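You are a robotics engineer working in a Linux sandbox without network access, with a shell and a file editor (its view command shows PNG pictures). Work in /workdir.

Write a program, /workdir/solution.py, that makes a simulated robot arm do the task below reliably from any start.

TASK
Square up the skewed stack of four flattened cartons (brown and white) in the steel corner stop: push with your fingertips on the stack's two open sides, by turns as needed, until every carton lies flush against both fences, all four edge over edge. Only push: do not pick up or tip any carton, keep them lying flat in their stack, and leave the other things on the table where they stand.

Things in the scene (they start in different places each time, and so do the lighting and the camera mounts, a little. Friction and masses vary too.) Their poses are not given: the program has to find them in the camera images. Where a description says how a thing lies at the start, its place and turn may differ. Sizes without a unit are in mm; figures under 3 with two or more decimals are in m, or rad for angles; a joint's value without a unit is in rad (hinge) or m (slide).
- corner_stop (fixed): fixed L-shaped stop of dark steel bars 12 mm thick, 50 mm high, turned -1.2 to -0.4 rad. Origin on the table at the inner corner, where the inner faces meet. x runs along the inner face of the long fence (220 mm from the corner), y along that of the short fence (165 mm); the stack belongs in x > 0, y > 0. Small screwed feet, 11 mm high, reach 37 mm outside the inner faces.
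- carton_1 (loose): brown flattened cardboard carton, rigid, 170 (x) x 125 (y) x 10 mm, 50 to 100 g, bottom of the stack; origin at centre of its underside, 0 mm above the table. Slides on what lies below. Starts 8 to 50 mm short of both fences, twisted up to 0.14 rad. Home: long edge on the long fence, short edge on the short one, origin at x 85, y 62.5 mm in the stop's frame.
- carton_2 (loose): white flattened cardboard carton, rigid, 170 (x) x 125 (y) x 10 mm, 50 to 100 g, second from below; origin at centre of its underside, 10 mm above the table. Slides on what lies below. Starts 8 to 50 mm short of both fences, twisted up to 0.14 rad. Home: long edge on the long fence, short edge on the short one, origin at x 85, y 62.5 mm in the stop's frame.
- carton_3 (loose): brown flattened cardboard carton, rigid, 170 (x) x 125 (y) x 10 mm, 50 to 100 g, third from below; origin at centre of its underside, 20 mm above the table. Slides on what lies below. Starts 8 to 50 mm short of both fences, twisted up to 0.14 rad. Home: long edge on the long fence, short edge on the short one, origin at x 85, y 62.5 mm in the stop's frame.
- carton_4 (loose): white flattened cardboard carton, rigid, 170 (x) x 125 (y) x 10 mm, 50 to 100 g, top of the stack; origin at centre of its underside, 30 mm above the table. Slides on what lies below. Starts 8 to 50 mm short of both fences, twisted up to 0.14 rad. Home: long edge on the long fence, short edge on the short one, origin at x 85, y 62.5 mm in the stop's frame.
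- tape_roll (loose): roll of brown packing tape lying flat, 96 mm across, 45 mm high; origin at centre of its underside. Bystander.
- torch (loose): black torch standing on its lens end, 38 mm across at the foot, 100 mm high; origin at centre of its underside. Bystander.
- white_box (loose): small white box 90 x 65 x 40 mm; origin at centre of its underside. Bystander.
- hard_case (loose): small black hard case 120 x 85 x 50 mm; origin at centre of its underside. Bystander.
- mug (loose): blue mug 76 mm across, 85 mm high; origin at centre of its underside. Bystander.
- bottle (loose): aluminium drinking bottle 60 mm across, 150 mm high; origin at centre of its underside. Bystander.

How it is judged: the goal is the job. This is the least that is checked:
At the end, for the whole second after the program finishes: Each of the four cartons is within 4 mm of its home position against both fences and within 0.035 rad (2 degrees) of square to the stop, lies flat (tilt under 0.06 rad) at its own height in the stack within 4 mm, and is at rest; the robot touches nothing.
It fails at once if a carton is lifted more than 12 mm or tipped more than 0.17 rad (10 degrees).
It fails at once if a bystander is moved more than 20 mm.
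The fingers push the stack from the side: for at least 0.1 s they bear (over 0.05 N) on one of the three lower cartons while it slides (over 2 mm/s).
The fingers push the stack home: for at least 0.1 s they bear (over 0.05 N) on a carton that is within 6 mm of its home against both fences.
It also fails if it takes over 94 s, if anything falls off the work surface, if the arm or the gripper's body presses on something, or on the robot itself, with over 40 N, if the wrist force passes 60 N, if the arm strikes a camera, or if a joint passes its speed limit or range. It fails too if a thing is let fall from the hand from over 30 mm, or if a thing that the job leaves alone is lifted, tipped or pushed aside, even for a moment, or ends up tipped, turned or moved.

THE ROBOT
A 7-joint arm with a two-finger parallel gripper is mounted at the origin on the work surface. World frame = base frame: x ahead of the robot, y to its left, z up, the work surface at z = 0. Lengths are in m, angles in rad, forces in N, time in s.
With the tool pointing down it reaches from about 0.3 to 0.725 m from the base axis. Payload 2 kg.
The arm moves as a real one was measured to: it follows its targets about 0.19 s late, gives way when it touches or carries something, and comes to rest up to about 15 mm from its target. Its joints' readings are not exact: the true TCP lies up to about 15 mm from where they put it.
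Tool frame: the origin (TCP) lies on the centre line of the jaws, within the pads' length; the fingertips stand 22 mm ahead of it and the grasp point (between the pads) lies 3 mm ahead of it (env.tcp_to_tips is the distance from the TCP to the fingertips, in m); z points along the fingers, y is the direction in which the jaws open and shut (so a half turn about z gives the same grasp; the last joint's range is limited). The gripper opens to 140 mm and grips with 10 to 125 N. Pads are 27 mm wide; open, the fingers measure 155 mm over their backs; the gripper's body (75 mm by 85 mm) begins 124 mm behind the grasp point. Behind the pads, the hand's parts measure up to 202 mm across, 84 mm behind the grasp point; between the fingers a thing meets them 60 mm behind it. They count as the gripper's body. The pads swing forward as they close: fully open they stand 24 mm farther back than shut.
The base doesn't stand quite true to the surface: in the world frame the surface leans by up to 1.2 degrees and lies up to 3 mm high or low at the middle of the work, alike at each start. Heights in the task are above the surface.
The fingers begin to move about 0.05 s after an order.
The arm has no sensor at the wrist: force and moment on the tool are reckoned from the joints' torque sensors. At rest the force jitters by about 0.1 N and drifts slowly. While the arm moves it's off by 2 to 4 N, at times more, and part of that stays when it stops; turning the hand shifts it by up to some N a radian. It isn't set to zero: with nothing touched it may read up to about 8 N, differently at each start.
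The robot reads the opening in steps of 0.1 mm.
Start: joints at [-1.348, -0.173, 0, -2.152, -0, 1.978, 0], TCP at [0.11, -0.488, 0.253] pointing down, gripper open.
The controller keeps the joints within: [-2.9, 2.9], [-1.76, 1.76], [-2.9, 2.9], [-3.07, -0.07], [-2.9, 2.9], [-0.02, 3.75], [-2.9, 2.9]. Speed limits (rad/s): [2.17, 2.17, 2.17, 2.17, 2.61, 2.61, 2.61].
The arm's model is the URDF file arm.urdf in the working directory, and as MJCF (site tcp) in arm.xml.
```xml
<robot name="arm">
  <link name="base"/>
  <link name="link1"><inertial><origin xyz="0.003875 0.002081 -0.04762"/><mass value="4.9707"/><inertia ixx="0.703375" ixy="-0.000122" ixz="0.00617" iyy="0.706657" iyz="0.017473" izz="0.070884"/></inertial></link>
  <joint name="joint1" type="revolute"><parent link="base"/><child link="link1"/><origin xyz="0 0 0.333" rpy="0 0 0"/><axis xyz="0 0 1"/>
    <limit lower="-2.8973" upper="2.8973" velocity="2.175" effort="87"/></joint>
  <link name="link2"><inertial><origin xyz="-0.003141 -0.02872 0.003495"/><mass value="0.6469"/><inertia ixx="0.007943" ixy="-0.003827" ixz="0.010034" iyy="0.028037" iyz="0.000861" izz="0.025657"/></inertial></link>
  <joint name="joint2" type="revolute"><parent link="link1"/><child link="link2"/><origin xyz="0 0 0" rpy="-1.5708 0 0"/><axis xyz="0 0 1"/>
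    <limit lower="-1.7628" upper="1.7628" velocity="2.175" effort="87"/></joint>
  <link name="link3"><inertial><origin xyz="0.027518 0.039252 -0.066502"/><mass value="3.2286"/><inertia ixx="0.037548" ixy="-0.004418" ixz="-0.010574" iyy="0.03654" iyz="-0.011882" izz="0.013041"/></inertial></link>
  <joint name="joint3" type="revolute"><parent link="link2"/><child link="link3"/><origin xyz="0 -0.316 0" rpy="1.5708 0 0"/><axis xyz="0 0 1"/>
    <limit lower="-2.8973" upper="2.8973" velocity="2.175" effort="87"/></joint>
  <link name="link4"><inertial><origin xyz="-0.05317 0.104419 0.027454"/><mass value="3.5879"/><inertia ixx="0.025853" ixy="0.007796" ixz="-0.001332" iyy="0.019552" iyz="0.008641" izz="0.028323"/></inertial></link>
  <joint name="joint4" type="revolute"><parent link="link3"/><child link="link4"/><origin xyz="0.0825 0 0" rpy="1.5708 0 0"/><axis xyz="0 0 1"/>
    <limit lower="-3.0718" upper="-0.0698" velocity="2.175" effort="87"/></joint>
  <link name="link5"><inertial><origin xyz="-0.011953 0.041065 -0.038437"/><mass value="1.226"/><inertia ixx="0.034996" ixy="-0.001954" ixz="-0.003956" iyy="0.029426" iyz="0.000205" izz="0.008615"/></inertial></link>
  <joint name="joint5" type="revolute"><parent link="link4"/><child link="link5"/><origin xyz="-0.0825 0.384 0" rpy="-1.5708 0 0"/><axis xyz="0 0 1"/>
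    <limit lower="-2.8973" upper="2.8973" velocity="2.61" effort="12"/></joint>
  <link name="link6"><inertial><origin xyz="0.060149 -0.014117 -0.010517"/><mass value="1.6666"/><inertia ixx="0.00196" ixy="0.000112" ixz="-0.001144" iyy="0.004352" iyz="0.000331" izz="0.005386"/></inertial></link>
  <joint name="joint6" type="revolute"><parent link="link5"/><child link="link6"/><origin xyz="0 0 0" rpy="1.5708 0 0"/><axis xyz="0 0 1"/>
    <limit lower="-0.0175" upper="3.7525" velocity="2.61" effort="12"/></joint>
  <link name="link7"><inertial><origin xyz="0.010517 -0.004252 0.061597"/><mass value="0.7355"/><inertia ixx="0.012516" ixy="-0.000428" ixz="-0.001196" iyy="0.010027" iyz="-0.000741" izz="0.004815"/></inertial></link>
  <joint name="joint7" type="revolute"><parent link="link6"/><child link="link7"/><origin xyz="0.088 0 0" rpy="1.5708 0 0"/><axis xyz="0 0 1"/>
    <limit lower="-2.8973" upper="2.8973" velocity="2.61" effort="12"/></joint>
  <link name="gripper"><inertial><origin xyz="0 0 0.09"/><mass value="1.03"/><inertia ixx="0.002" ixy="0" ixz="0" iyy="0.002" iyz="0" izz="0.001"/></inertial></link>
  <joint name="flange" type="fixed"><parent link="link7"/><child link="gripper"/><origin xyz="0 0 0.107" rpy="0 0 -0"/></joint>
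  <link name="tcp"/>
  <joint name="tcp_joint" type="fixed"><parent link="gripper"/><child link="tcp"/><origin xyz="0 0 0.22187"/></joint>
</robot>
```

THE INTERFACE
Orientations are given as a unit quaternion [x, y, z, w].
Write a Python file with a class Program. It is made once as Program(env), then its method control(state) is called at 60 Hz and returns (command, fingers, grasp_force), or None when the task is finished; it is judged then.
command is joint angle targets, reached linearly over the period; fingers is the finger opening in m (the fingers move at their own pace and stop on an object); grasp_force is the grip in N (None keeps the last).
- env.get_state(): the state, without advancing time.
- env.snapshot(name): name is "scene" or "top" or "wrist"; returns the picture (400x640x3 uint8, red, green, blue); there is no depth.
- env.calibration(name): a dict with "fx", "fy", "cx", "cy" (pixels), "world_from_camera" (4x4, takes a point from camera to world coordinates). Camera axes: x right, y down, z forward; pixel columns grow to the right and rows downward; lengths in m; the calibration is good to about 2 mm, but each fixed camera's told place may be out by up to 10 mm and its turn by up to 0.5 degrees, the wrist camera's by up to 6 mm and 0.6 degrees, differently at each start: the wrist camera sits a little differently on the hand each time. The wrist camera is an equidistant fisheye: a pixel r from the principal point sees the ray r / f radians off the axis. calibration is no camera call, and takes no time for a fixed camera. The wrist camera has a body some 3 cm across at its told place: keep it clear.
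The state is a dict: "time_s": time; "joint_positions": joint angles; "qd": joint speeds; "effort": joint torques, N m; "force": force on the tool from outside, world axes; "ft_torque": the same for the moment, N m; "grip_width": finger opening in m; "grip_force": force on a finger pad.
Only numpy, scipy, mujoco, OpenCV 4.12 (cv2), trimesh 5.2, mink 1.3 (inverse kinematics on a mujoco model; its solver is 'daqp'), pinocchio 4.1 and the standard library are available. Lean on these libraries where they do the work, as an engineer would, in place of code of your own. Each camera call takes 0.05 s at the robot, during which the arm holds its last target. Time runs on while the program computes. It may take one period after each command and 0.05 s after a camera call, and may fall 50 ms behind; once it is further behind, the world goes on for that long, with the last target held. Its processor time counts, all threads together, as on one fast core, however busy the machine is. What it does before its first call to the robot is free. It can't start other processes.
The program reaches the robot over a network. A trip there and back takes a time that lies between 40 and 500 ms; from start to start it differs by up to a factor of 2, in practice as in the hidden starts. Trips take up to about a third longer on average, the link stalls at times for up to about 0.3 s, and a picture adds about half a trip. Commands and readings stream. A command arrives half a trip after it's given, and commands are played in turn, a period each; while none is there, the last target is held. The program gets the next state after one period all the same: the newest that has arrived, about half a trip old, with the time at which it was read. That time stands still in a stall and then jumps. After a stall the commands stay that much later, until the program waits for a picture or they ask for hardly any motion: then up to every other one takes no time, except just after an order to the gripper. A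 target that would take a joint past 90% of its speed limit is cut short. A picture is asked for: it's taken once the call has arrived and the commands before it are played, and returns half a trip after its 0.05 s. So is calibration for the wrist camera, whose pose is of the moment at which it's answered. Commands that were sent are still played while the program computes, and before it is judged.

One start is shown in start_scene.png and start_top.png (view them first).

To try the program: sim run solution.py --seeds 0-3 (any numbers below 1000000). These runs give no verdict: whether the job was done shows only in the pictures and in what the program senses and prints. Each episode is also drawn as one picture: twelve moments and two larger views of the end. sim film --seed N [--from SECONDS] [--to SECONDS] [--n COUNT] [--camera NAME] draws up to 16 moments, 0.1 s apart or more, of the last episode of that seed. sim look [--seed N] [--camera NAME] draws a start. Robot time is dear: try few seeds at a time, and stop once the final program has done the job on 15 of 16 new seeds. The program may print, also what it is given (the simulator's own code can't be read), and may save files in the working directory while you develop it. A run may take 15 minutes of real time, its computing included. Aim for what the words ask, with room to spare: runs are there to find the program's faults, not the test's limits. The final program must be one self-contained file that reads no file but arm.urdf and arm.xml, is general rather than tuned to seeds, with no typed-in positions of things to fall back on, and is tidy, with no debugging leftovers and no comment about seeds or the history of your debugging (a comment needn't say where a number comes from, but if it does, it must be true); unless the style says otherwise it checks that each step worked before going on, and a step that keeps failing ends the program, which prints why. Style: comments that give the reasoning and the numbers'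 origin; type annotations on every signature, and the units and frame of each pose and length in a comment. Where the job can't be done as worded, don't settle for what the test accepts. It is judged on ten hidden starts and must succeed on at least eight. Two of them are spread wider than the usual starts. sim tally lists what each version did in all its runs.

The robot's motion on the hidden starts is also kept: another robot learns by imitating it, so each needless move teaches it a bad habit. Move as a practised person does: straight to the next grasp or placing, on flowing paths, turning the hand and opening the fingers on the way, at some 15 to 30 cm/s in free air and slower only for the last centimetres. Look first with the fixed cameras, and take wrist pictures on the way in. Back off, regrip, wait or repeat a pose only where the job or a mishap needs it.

```bash
cd /workdir; ls -la; cat arm.xml; sim --help; nproc
```

View /workdir/start_scene.png

View /workdir/start_top.png

```text
total 680
drwxr-xr-x  3 agent agent   4096 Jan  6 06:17 .
drwxr-xr-x 23 root  root    4096 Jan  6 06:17 ..
-rw-r--r--  1 agent agent   3564 Jan  1  1970 arm.urdf
-rw-r--r--  1 agent agent   2534 Jan  1  1970 arm.xml
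drwxr-xr-x  2 agent agent   4096 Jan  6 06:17 pics
-rw-r--r--  1 agent agent 356719 Jan  1  1970 start_scene.png
-rw-r--r--  1 agent agent 312466 Jan  1  1970 start_top.png
<mujoco model="arm">
  <compiler angle="radian" eulerseq="XYZ"/>
  <worldbody>
    <body name="link1" pos="0 0 0.333" euler="0 0 0">
      <joint name="joint1" axis="0 0 1" range="-2.8973 2.8973" armature="0.175"/>
      <inertial pos="0.003875 0.002081 -0.04762" mass="4.9707" fullinertia="0.703375 0.706657 0.070884 -0.000122 0.00617 0.017473"/>
      <body name="link2" pos="0 0 0" euler="-1.5708 0 0">
        <joint name="joint2" axis="0 0 1" range="-1.7628 1.7628" armature="0.14"/>
        <inertial pos="-0.003141 -0.02872 0.003495" mass="0.6469" fullinertia="0.007943 0.028037 0.025657 -0.003827 0.010034 0.000861"/>
        <body name="link3" pos="0 -0.316 0" euler="1.5708 0 0">
          <joint name="joint3" axis="0 0 1" range="-2.8973 2.8973" armature="0.111"/>
          <inertial pos="0.027518 0.039252 -0.066502" mass="3.2286" fullinertia="0.037548 0.03654 0.013041 -0.004418 -0.010574 -0.011882"/>
          <body name="link4" pos="0.0825 0 0" euler="1.5708 0 0">
            <joint name="joint4" axis="0 0 1" range="-3.0718 -0.0698" armature="0.136"/>
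            <inertial pos="-0.05317 0.104419 0.027454" mass="3.5879" fullinertia="0.025853 0.019552 0.028323 0.007796 -0.001332 0.008641"/>
            <body name="link5" pos="-0.0825 0.384 0" euler="-1.5708 0 0">
              <joint name="joint5" axis="0 0 1" range="-2.8973 2.8973" armature="0.0451"/>
              <inertial pos="-0.011953 0.041065 -0.038437" mass="1.226" fullinertia="0.034996 0.029426 0.008615 -0.001954 -0.003956 0.000205"/>
              <body name="link6" pos="0 0 0" euler="1.5708 0 0">
                <joint name="joint6" axis="0 0 1" range="-0.0175 3.7525" armature="0.0313"/>
                <inertial pos="0.060149 -0.014117 -0.010517" mass="1.6666" fullinertia="0.00196 0.004352 0.005386 0.000112 -0.001144 0.000331"/>
                <body name="link7" pos="0.088 0 0" euler="1.5708 0 0">
                  <joint name="joint7" axis="0 0 1" range="-2.8973 2.8973" armature="0.0281"/>
                  <inertial pos="0.010517 -0.004252 0.061597" mass="0.7355" fullinertia="0.012516 0.010027 0.004815 -0.000428 -0.001196 -0.000741"/>
                  <body name="gripper" pos="0 0 0.107" euler="0 0 -0">
                    <inertial pos="0 0 0.090" mass="1.03" diaginertia="0.002 0.002 0.001"/>
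                    <site name="tcp" pos="0 0 0.22187"/>
                  </body>
                </body>
              </body>
            </body>
          </body>
        </body>
      </body>
    </body>
  </worldbody>
</mujoco>usage: sim [-h] {run,look,film,tally} ...

positional arguments:
  {run,look,film,tally}

options:
  -h, --help            show this help message and exit
4
```

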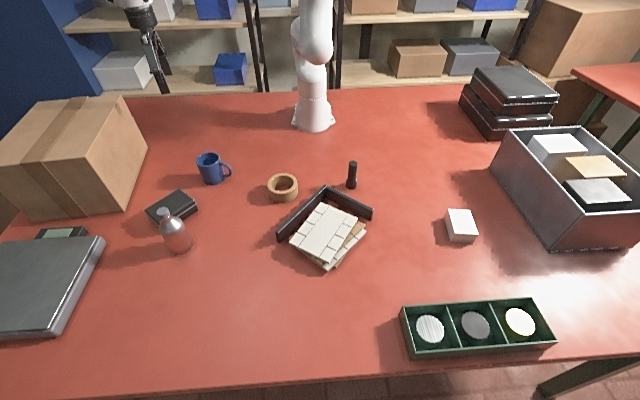

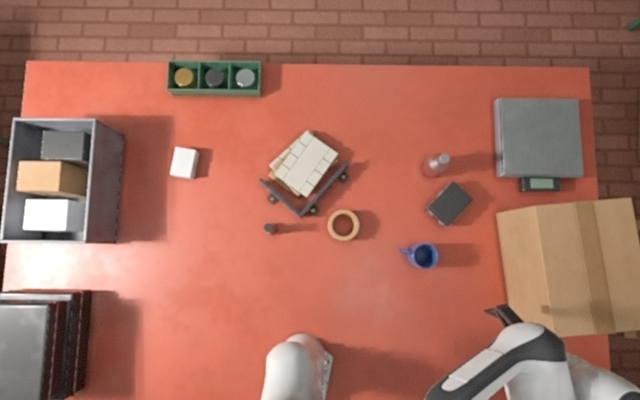

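```bash
cd /workdir; for c in run look film tally; do sim $c --help; done; sim look --seed 1; sim look --seed 1 --camera wrist; ls pics; python -c "import matplotlib; print('mpl')"; python --version
```

```text
usage: sim run [-h] [--seeds SEEDS] [--film] program

positional arguments:
  program

options:
  -h, --help     show this help message and exit
  --seeds SEEDS
  --film
usage: sim look [-h] [--seed SEED] [--camera CAMERA]

options:
  -h, --help       show this help message and exit
  --seed SEED
  --camera CAMERA
usage: sim film [-h] [--seed SEED] [--from START] [--to STOP] [--n N]
                [--camera CAMERA]

options:
  -h, --help       show this help message and exit
  --seed SEED
  --from START
  --to STOP
  --n N
  --camera CAMERA
usage: sim tally [-h] [program]

positional arguments:
  program

options:
  -h, --help  show this help message and exit
picture: /workdir/pics/look_1.png
picture: /workdir/pics/look_2.png
look_1.png
look_2.png
Python 3.13.15
Traceback (most recent call last):
  File "<string>", line 1, in <module>
    import matplotlib; print('mpl')
    ^^^^^^^^^^^^^^^^^
ModuleNotFoundError: No module named 'matplotlib'
```

View /workdir/pics/look_1.png

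View /workdir/pics/look_2.png

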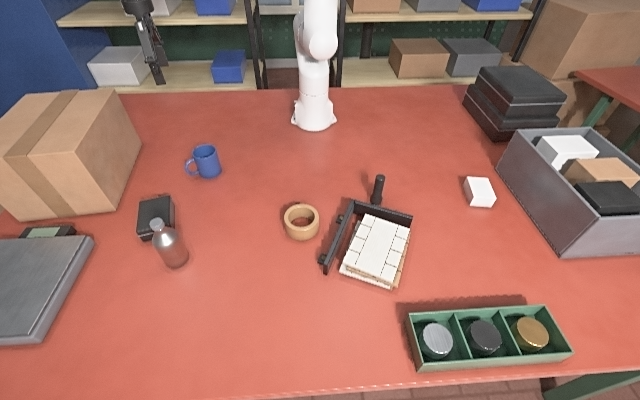

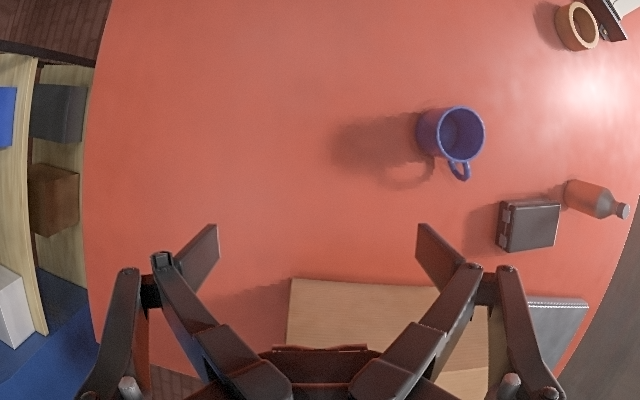

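```bash
cd /workdir; mkdir -p data; cat > probe0.py <<'E'
import numpy as np, pickle, time, glob
class Program:
    def __init__(s, env):
        s.env=env
    def control(s, st):
        e=s.env; d={'state':st,'tips':e.tcp_to_tips}
        for n in ('top','scene','wrist'):
            d[n]=e.snapshot(n); d[n+'_cal']=e.calibration(n); print(n,e.get_state()['time_s'])
        d['state2']=e.get_state()
        k=len(glob.glob('data/p0_*'))
        pickle.dump(d,open(f'data/p0_{int(d["top"].sum())}.pkl','wb'))
        np.set_printoptions(precision=4,suppress=True)
        print(int(d["top"].sum()),st); 
        for n in ('top','scene','wrist'): print(d[n+'_cal'])
        return None
E
time sim run probe0.py --seeds 0-5; ls data pics
```

```text
seed 0: ran (1.88 s)
  peaks (forces smoothed over 0.04 s; joint_speed as a share of its limit): {'wrist_N': 0.09, 'joint_speed': 0.0}
  printed:
    top 0.125
    scene 0.2667
    wrist 0.55
    97234214 {'time_s': 0.0, 'joint_positions': array([-1.348 , -0.1743,  0.0007, -2.1509, -0.    ,  1.9786,  0.    ]), 'qd': array([-0.0022, -0.0011, -0.0016,  0.0001,  0.001 ,  0.0035,  0.0002]), 'effort': array([ -1.1291, -26.0444,  -1.3431,  25.0281,   0.3606,   2.9545,
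            -0.0086]), 'force': array([ 1.6877,  1.2914, -2.0385]), 'ft_torque': array([ 0.2194, -0.1816,  0.0661]), 'grip_force': 0.0, 'grip_width': 0.13994399999999999}
    {'fx': 375.74752985258544, 'fy': 375.74752985258544, 'cx': 317.7612008860904, 'cy': 204.7827129630155, 'world_from_camera': array([[-0.0102, -0.9891,  0.147 ,  0.3235],
           [-0.9999,  0.011 ,  0.0049, -0.0461],
           [-0.0065, -0.147 , -0.9891,  1.1962],
           [ 0.    ,  0.    ,  0.    ,  1.    ]])}
    {'fx': 302.3080704787496, 'fy': 302.3080704787496, 'cx': 317.50836261075307, 'cy': 197.0398407019003, 'world_from_camera': array([[ 0.0201,  0.7343, -0.6785,  1.0891],
           [ 0.9997, -0.0037,  0.0256, -0.0482],
           [ 0.0163, -0.6788, -0.7341,  0.7107],
           [ 0.    ,  0.    ,  0.    ,  1.    ]])}
    {'fx': 309.70691628693146, 'fy': 309.70691628693146, 'cx': 315.957579386061, 'cy': 196.77182384972818, 'world_from_camera': array([[ 0.9748,  0.2171,  0.0507,  0.0894],
           [ 0.223 , -0.9492, -0.2222, -0.4155],
           [-0.0002,  0.2279, -0.9737,  0.4566],
           [ 0.    ,  0.    ,  0.    ,  1.    ]])}
seed 1: ran (1.73 s)
  peaks (forces smoothed over 0.04 s; joint_speed as a share of its limit): {'wrist_N': 0.09, 'joint_speed': 0.0}
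  printed:
    top 0.1
    scene 0.2333
    wrist 0.4083
    96042042 {'time_s': 0.0, 'joint_positions': array([-1.348 , -0.1743,  0.0007, -2.1509,  0.    ,  1.9787, -0.    ]), 'qd': array([-0.0019, -0.0003,  0.0025,  0.002 ,  0.0013,  0.0018,  0.0008]), 'effort': array([  0.3808, -25.586 ,   0.1755,  23.5239,   0.7297,   2.2698,
            -0.0915]), 'force': array([-0.3471, -2.6231, -0.5632]), 'ft_torque': array([-0.0205,  0.0001, -0.0127]), 'grip_force': 0.0, 'grip_width': 0.13994399999999999}
    {'fx': 375.74752985258544, 'fy': 375.74752985258544, 'cx': 317.7612008860904, 'cy': 204.7827129630155, 'world_from_camera': array([[-0.0198, -0.9876,  0.156 ,  0.301 ],
           [-0.9997,  0.0219,  0.0113, -0.0342],
           [-0.0146, -0.1557, -0.9877,  1.2143],
           [ 0.    ,  0.    ,  0.    ,  1.    ]])}
    {'fx': 302.3080704787496, 'fy': 302.3080704787496, 'cx': 317.50836261075307, 'cy': 197.0398407019003, 'world_from_camera': array([[ 0.0668,  0.7159, -0.695 ,  1.0935],
           [ 0.9976, -0.036 ,  0.0588, -0.0681],
           [ 0.0171, -0.6972, -0.7166,  0.6683],
           [ 0.    ,  0.    ,  0.    ,  1.    ]])}
    {'fx': 309.70691628693146, 'fy': 309.70691628693146, 'cx': 315.957579386061, 'cy': 196.77182384972818, 'world_from_camera': array([[ 0.9748,  0.2171,  0.0507,  0.0894],
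           [ 0.223 , -0.9492, -0.2222, -0.4155],
           [-0.0002,  0.2279, -0.9737,  0.4566],
           [ 0.    ,  0.    ,  0.    ,  1.    ]])}
seed 2: ran (1.99 s)
  peaks (forces smoothed over 0.04 s; joint_speed as a share of its limit): {'wrist_N': 0.09, 'joint_speed': 0.0}
  printed:
    top 0.225
    scene 0.3917
    wrist 0.65
    81610861 {'time_s': 0.0, 'joint_positions': array([-1.348 , -0.1743,  0.0007, -2.1509, -0.    ,  1.9787,  0.    ]), 'qd': array([ 0.0014,  0.0006,  0.0015, -0.0015,  0.001 ,  0.0007,  0.0001]), 'effort': array([ -0.0279, -25.9877,  -0.2229,  24.7378,   0.5117,   2.6871,
            -0.0953]), 'force': array([-0.1436,  0.1449, -2.1198]), 'ft_torque': array([ 0.0152, -0.1651, -0.0144]), 'grip_force': 0.0, 'grip_width': 0.13994399999999999}
    {'fx': 375.74752985258544, 'fy': 375.74752985258544, 'cx': 317.7612008860904, 'cy': 204.7827129630155, 'world_from_camera': array([[ 0.0138, -0.9881,  0.1532,  0.316 ],
           [-0.9997, -0.0164, -0.0154, -0.0192],
           [ 0.0178, -0.1529, -0.9881,  1.2241],
           [ 0.    ,  0.    ,  0.    ,  1.    ]])}
    {'fx': 302.3080704787496, 'fy': 302.3080704787496, 'cx': 317.50836261075307, 'cy': 197.0398407019003, 'world_from_camera': array([[ 0.008 ,  0.7288, -0.6847,  1.107 ],
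           [ 1.    , -0.0084,  0.0027, -0.0387],
           [-0.0038, -0.6847, -0.7288,  0.6925],
           [ 0.    ,  0.    ,  0.    ,  1.    ]])}
    {'fx': 309.70691628693146, 'fy': 309.70691628693146, 'cx': 315.957579386061, 'cy': 196.77182384972818, 'world_from_camera': array([[ 0.9748,  0.2171,  0.0507,  0.0894],
           [ 0.223 , -0.9492, -0.2222, -0.4155],
           [-0.0002,  0.2279, -0.9737,  0.4566],
           [ 0.    ,  0.    ,  0.    ,  1.    ]])}
seed 3: ran (1.73 s)
  peaks (forces smoothed over 0.04 s; joint_speed as a share of its limit): {'wrist_N': 0.09, 'joint_speed': 0.0}
  printed:
    top 0.1
    scene 0.225
    wrist 0.4083
    93633801 {'time_s': 0.0, 'joint_positions': array([-1.348 , -0.1743,  0.0007, -2.1509,  0.    ,  1.9786,  0.    ]), 'qd': array([ 0.0002,  0.0011, -0.0003, -0.001 , -0.    , -0.0012, -0.0001]), 'effort': array([ -0.7381, -23.8963,  -0.9751,  22.9107,   0.5456,   2.3785,
            -0.0327]), 'force': array([1.0327, 0.918 , 1.8976]), 'ft_torque': array([-0.0198, -0.0721,  0.0397]), 'grip_force': 0.0, 'grip_width': 0.13994399999999999}
    {'fx': 375.74752985258544, 'fy': 375.74752985258544, 'cx': 317.7612008860904, 'cy': 204.7827129630155, 'world_from_camera': array([[ 0.0234, -0.9923,  0.1217,  0.3286],
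           [-0.9996, -0.0216,  0.0157, -0.0358],
           [-0.013 , -0.122 , -0.9924,  1.224 ],
           [ 0.    ,  0.    ,  0.    ,  1.    ]])}
    {'fx': 302.3080704787496, 'fy': 302.3080704787496, 'cx': 317.50836261075307, 'cy': 197.0398407019003, 'world_from_camera': array([[ 0.0237,  0.7305, -0.6825,  1.1076],
           [ 0.9997, -0.0165,  0.0171, -0.0533],
           [ 0.0012, -0.6827, -0.7307,  0.694 ],
           [ 0.    ,  0.    ,  0.    ,  1.    ]])}
    {'fx': 309.70691628693146, 'fy': 309.70691628693146, 'cx': 315.957579386061, 'cy': 196.77182384972818, 'world_from_camera': array([[ 0.9748,  0.2171,  0.0507,  0.0894],
           [ 0.223 , -0.9492, -0.2222, -0.4155],
           [-0.0002,  0.2279, -0.9737,  0.4566],
           [ 0.    ,  0.    ,  0.    ,  1.    ]])}
seed 4: ran (1.74 s)
  peaks (forces smoothed over 0.04 s; joint_speed as a share of its limit): {'wrist_N': 0.09, 'joint_speed': 0.0}
  printed:
    top 0.1
    scene 0.2333
    wrist 0.4167
    90755200 {'time_s': 0.0, 'joint_positions': array([-1.348 , -0.1743,  0.0007, -2.1509,  0.    ,  1.9786, -0.    ]), 'qd': array([-0.0006, -0.0011, -0.0008,  0.0006,  0.0008, -0.0003, -0.0002]), 'effort': array([  1.6067, -25.2531,   1.3511,  23.8824,   1.489 ,   2.4552,
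             0.108 ]), 'force': array([-3.6161, -1.1413, -0.6116]), 'ft_torque': array([-0.1917,  0.5225,  0.198 ]), 'grip_force': 0.0, 'grip_width': 0.13994399999999999}
    {'fx': 375.74752985258544, 'fy': 375.74752985258544, 'cx': 317.7612008860904, 'cy': 204.7827129630155, 'world_from_camera': array([[ 0.0092, -0.9875,  0.1576,  0.3029],
           [-0.9997, -0.0056,  0.0235, -0.0479],
           [-0.0223, -0.1578, -0.9872,  1.2158],
           [ 0.    ,  0.    ,  0.    ,  1.    ]])}
    {'fx': 302.3080704787496, 'fy': 302.3080704787496, 'cx': 317.50836261075307, 'cy': 197.0398407019003, 'world_from_camera': array([[ 0.0297,  0.7078, -0.7057,  1.1047],
           [ 0.9996, -0.0203,  0.0217, -0.0294],
           [ 0.001 , -0.7061, -0.7081,  0.6972],
           [ 0.    ,  0.    ,  0.    ,  1.    ]])}
    {'fx': 309.70691628693146, 'fy': 309.70691628693146, 'cx': 315.957579386061, 'cy': 196.77182384972818, 'world_from_camera': array([[ 0.9748,  0.2171,  0.0507,  0.0894],
           [ 0.223 , -0.9492, -0.2222, -0.4155],
           [-0.0002,  0.2279, -0.9737,  0.4566],
           [ 0.    ,  0.    ,  0.    ,  1.    ]])}
seed 5: ran (2.02 s)
  peaks (forces smoothed over 0.04 s; joint_speed as a share of its limit): {'wrist_N': 0.09, 'joint_speed': 0.0}
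  printed:
    top 0.1083
    scene 0.4583
    wrist 0.7
    84060444 {'time_s': 0.0, 'joint_positions': array([-1.348 , -0.1743,  0.0007, -2.1509,  0.    ,  1.9786, -0.    ]), 'qd': array([-0.0011, -0.0021,  0.0008,  0.0001,  0.0009, -0.0026, -0.0014]), 'effort': array([  0.3938, -25.0125,   0.1247,  23.3852,   0.972 ,   2.0466,
            -0.1711]), 'force': array([-0.5167, -1.2234, -0.5329]), 'ft_torque': array([-0.4522,  0.2344, -0.0942]), 'grip_force': 0.0, 'grip_width': 0.13994399999999999}
    {'fx': 375.74752985258544, 'fy': 375.74752985258544, 'cx': 317.7612008860904, 'cy': 204.7827129630155, 'world_from_camera': array([[-0.0188, -0.9895,  0.1436,  0.3131],
           [-0.9998,  0.0173, -0.0112, -0.0236],
           [ 0.0086, -0.1438, -0.9896,  1.2048],
           [ 0.    ,  0.    ,  0.    ,  1.    ]])}
    {'fx': 302.3080704787496, 'fy': 302.3080704787496, 'cx': 317.50836261075307, 'cy': 197.0398407019003, 'world_from_camera': array([[ 0.0157,  0.7294, -0.684 ,  1.0973],
           [ 0.9997,  0.0027,  0.0258, -0.0578],
           [ 0.0207, -0.6841, -0.7291,  0.6948],
           [ 0.    ,  0.    ,  0.    ,  1.    ]])}
    {'fx': 309.70691628693146, 'fy': 309.70691628693146, 'cx': 315.957579386061, 'cy': 196.77182384972818, 'world_from_camera': array([[ 0.9748,  0.2171,  0.0507,  0.0894],
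           [ 0.223 , -0.9492, -0.2222, -0.4155],
           [-0.0002,  0.2279, -0.9737,  0.4566],
           [ 0.    ,  0.    ,  0.    ,  1.    ]])}
6 run
data:
p0_81610861.pkl
p0_84060444.pkl
p0_90755200.pkl
p0_93633801.pkl
p0_96042042.pkl
p0_97234214.pkl

pics:
look_1.png
look_2.png

real	0m16.999s
user	0m0.049s
sys	0m0.019s
```

```bash
cd /workdir; cat > v.py <<'E'
import pickle,glob,cv2,numpy as np,mujoco
np.set_printoptions(precision=4,suppress=True)
ids=[97234214,96042042,81610861,93633801,90755200,84060444]
D=[pickle.load(open(f'data/p0_{i}.pkl','rb')) for i in ids]
cv2.imwrite('pics/a.png',np.vstack([np.hstack([d['top'] for d in D[i:i+3]]) for i in (0,3)])[...,::-1])
cv2.imwrite('pics/b.png',np.vstack([np.hstack([cv2.resize(d['top'][70:270,200:420],None,fx=3,fy=3,interpolation=cv2.INTER_CUBIC) for d in D[i:i+3]]) for i in (0,3)])[...,::-1])
m=mujoco.MjModel.from_xml_path('arm.xml');dd=mujoco.MjData(m)
for d in D[:2]:
    dd.qpos[:]=d['state2']['joint_positions'];mujoco.mj_kinematics(m,dd)
    T=np.eye(4);T[:3,:3]=dd.site_xmat[0].reshape(3,3);T[:3,3]=dd.site_xpos[0]
    print(T,np.linalg.inv(T)@d['wrist_cal']['world_from_camera'],d['tips'])
E
python v.py
```

View /workdir/pics/a.png

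View /workdir/pics/b.png

```text
[[ 0.2216 -0.9751  0.0003  0.1109]
 [-0.9751 -0.2216 -0.002  -0.4881]
 [ 0.0021  0.0001 -1.      0.2541]
 [ 0.      0.      0.      1.    ]] [[-0.0014  0.9741  0.2259 -0.0751]
 [-1.     -0.0014 -0.0003  0.0049]
 [ 0.0001 -0.2259  0.9741 -0.2027]
 [ 0.      0.      0.      1.    ]] 0.022
[[ 0.2216 -0.9751  0.0004  0.1109]
 [-0.9751 -0.2216 -0.002  -0.4881]
 [ 0.0021  0.0001 -1.      0.2541]
 [ 0.      0.      0.      1.    ]] [[-0.0014  0.9741  0.2259 -0.0751]
 [-1.     -0.0014 -0.0003  0.0049]
 [ 0.0001 -0.2259  0.9741 -0.2027]
 [ 0.      0.      0.      1.    ]] 0.022
```

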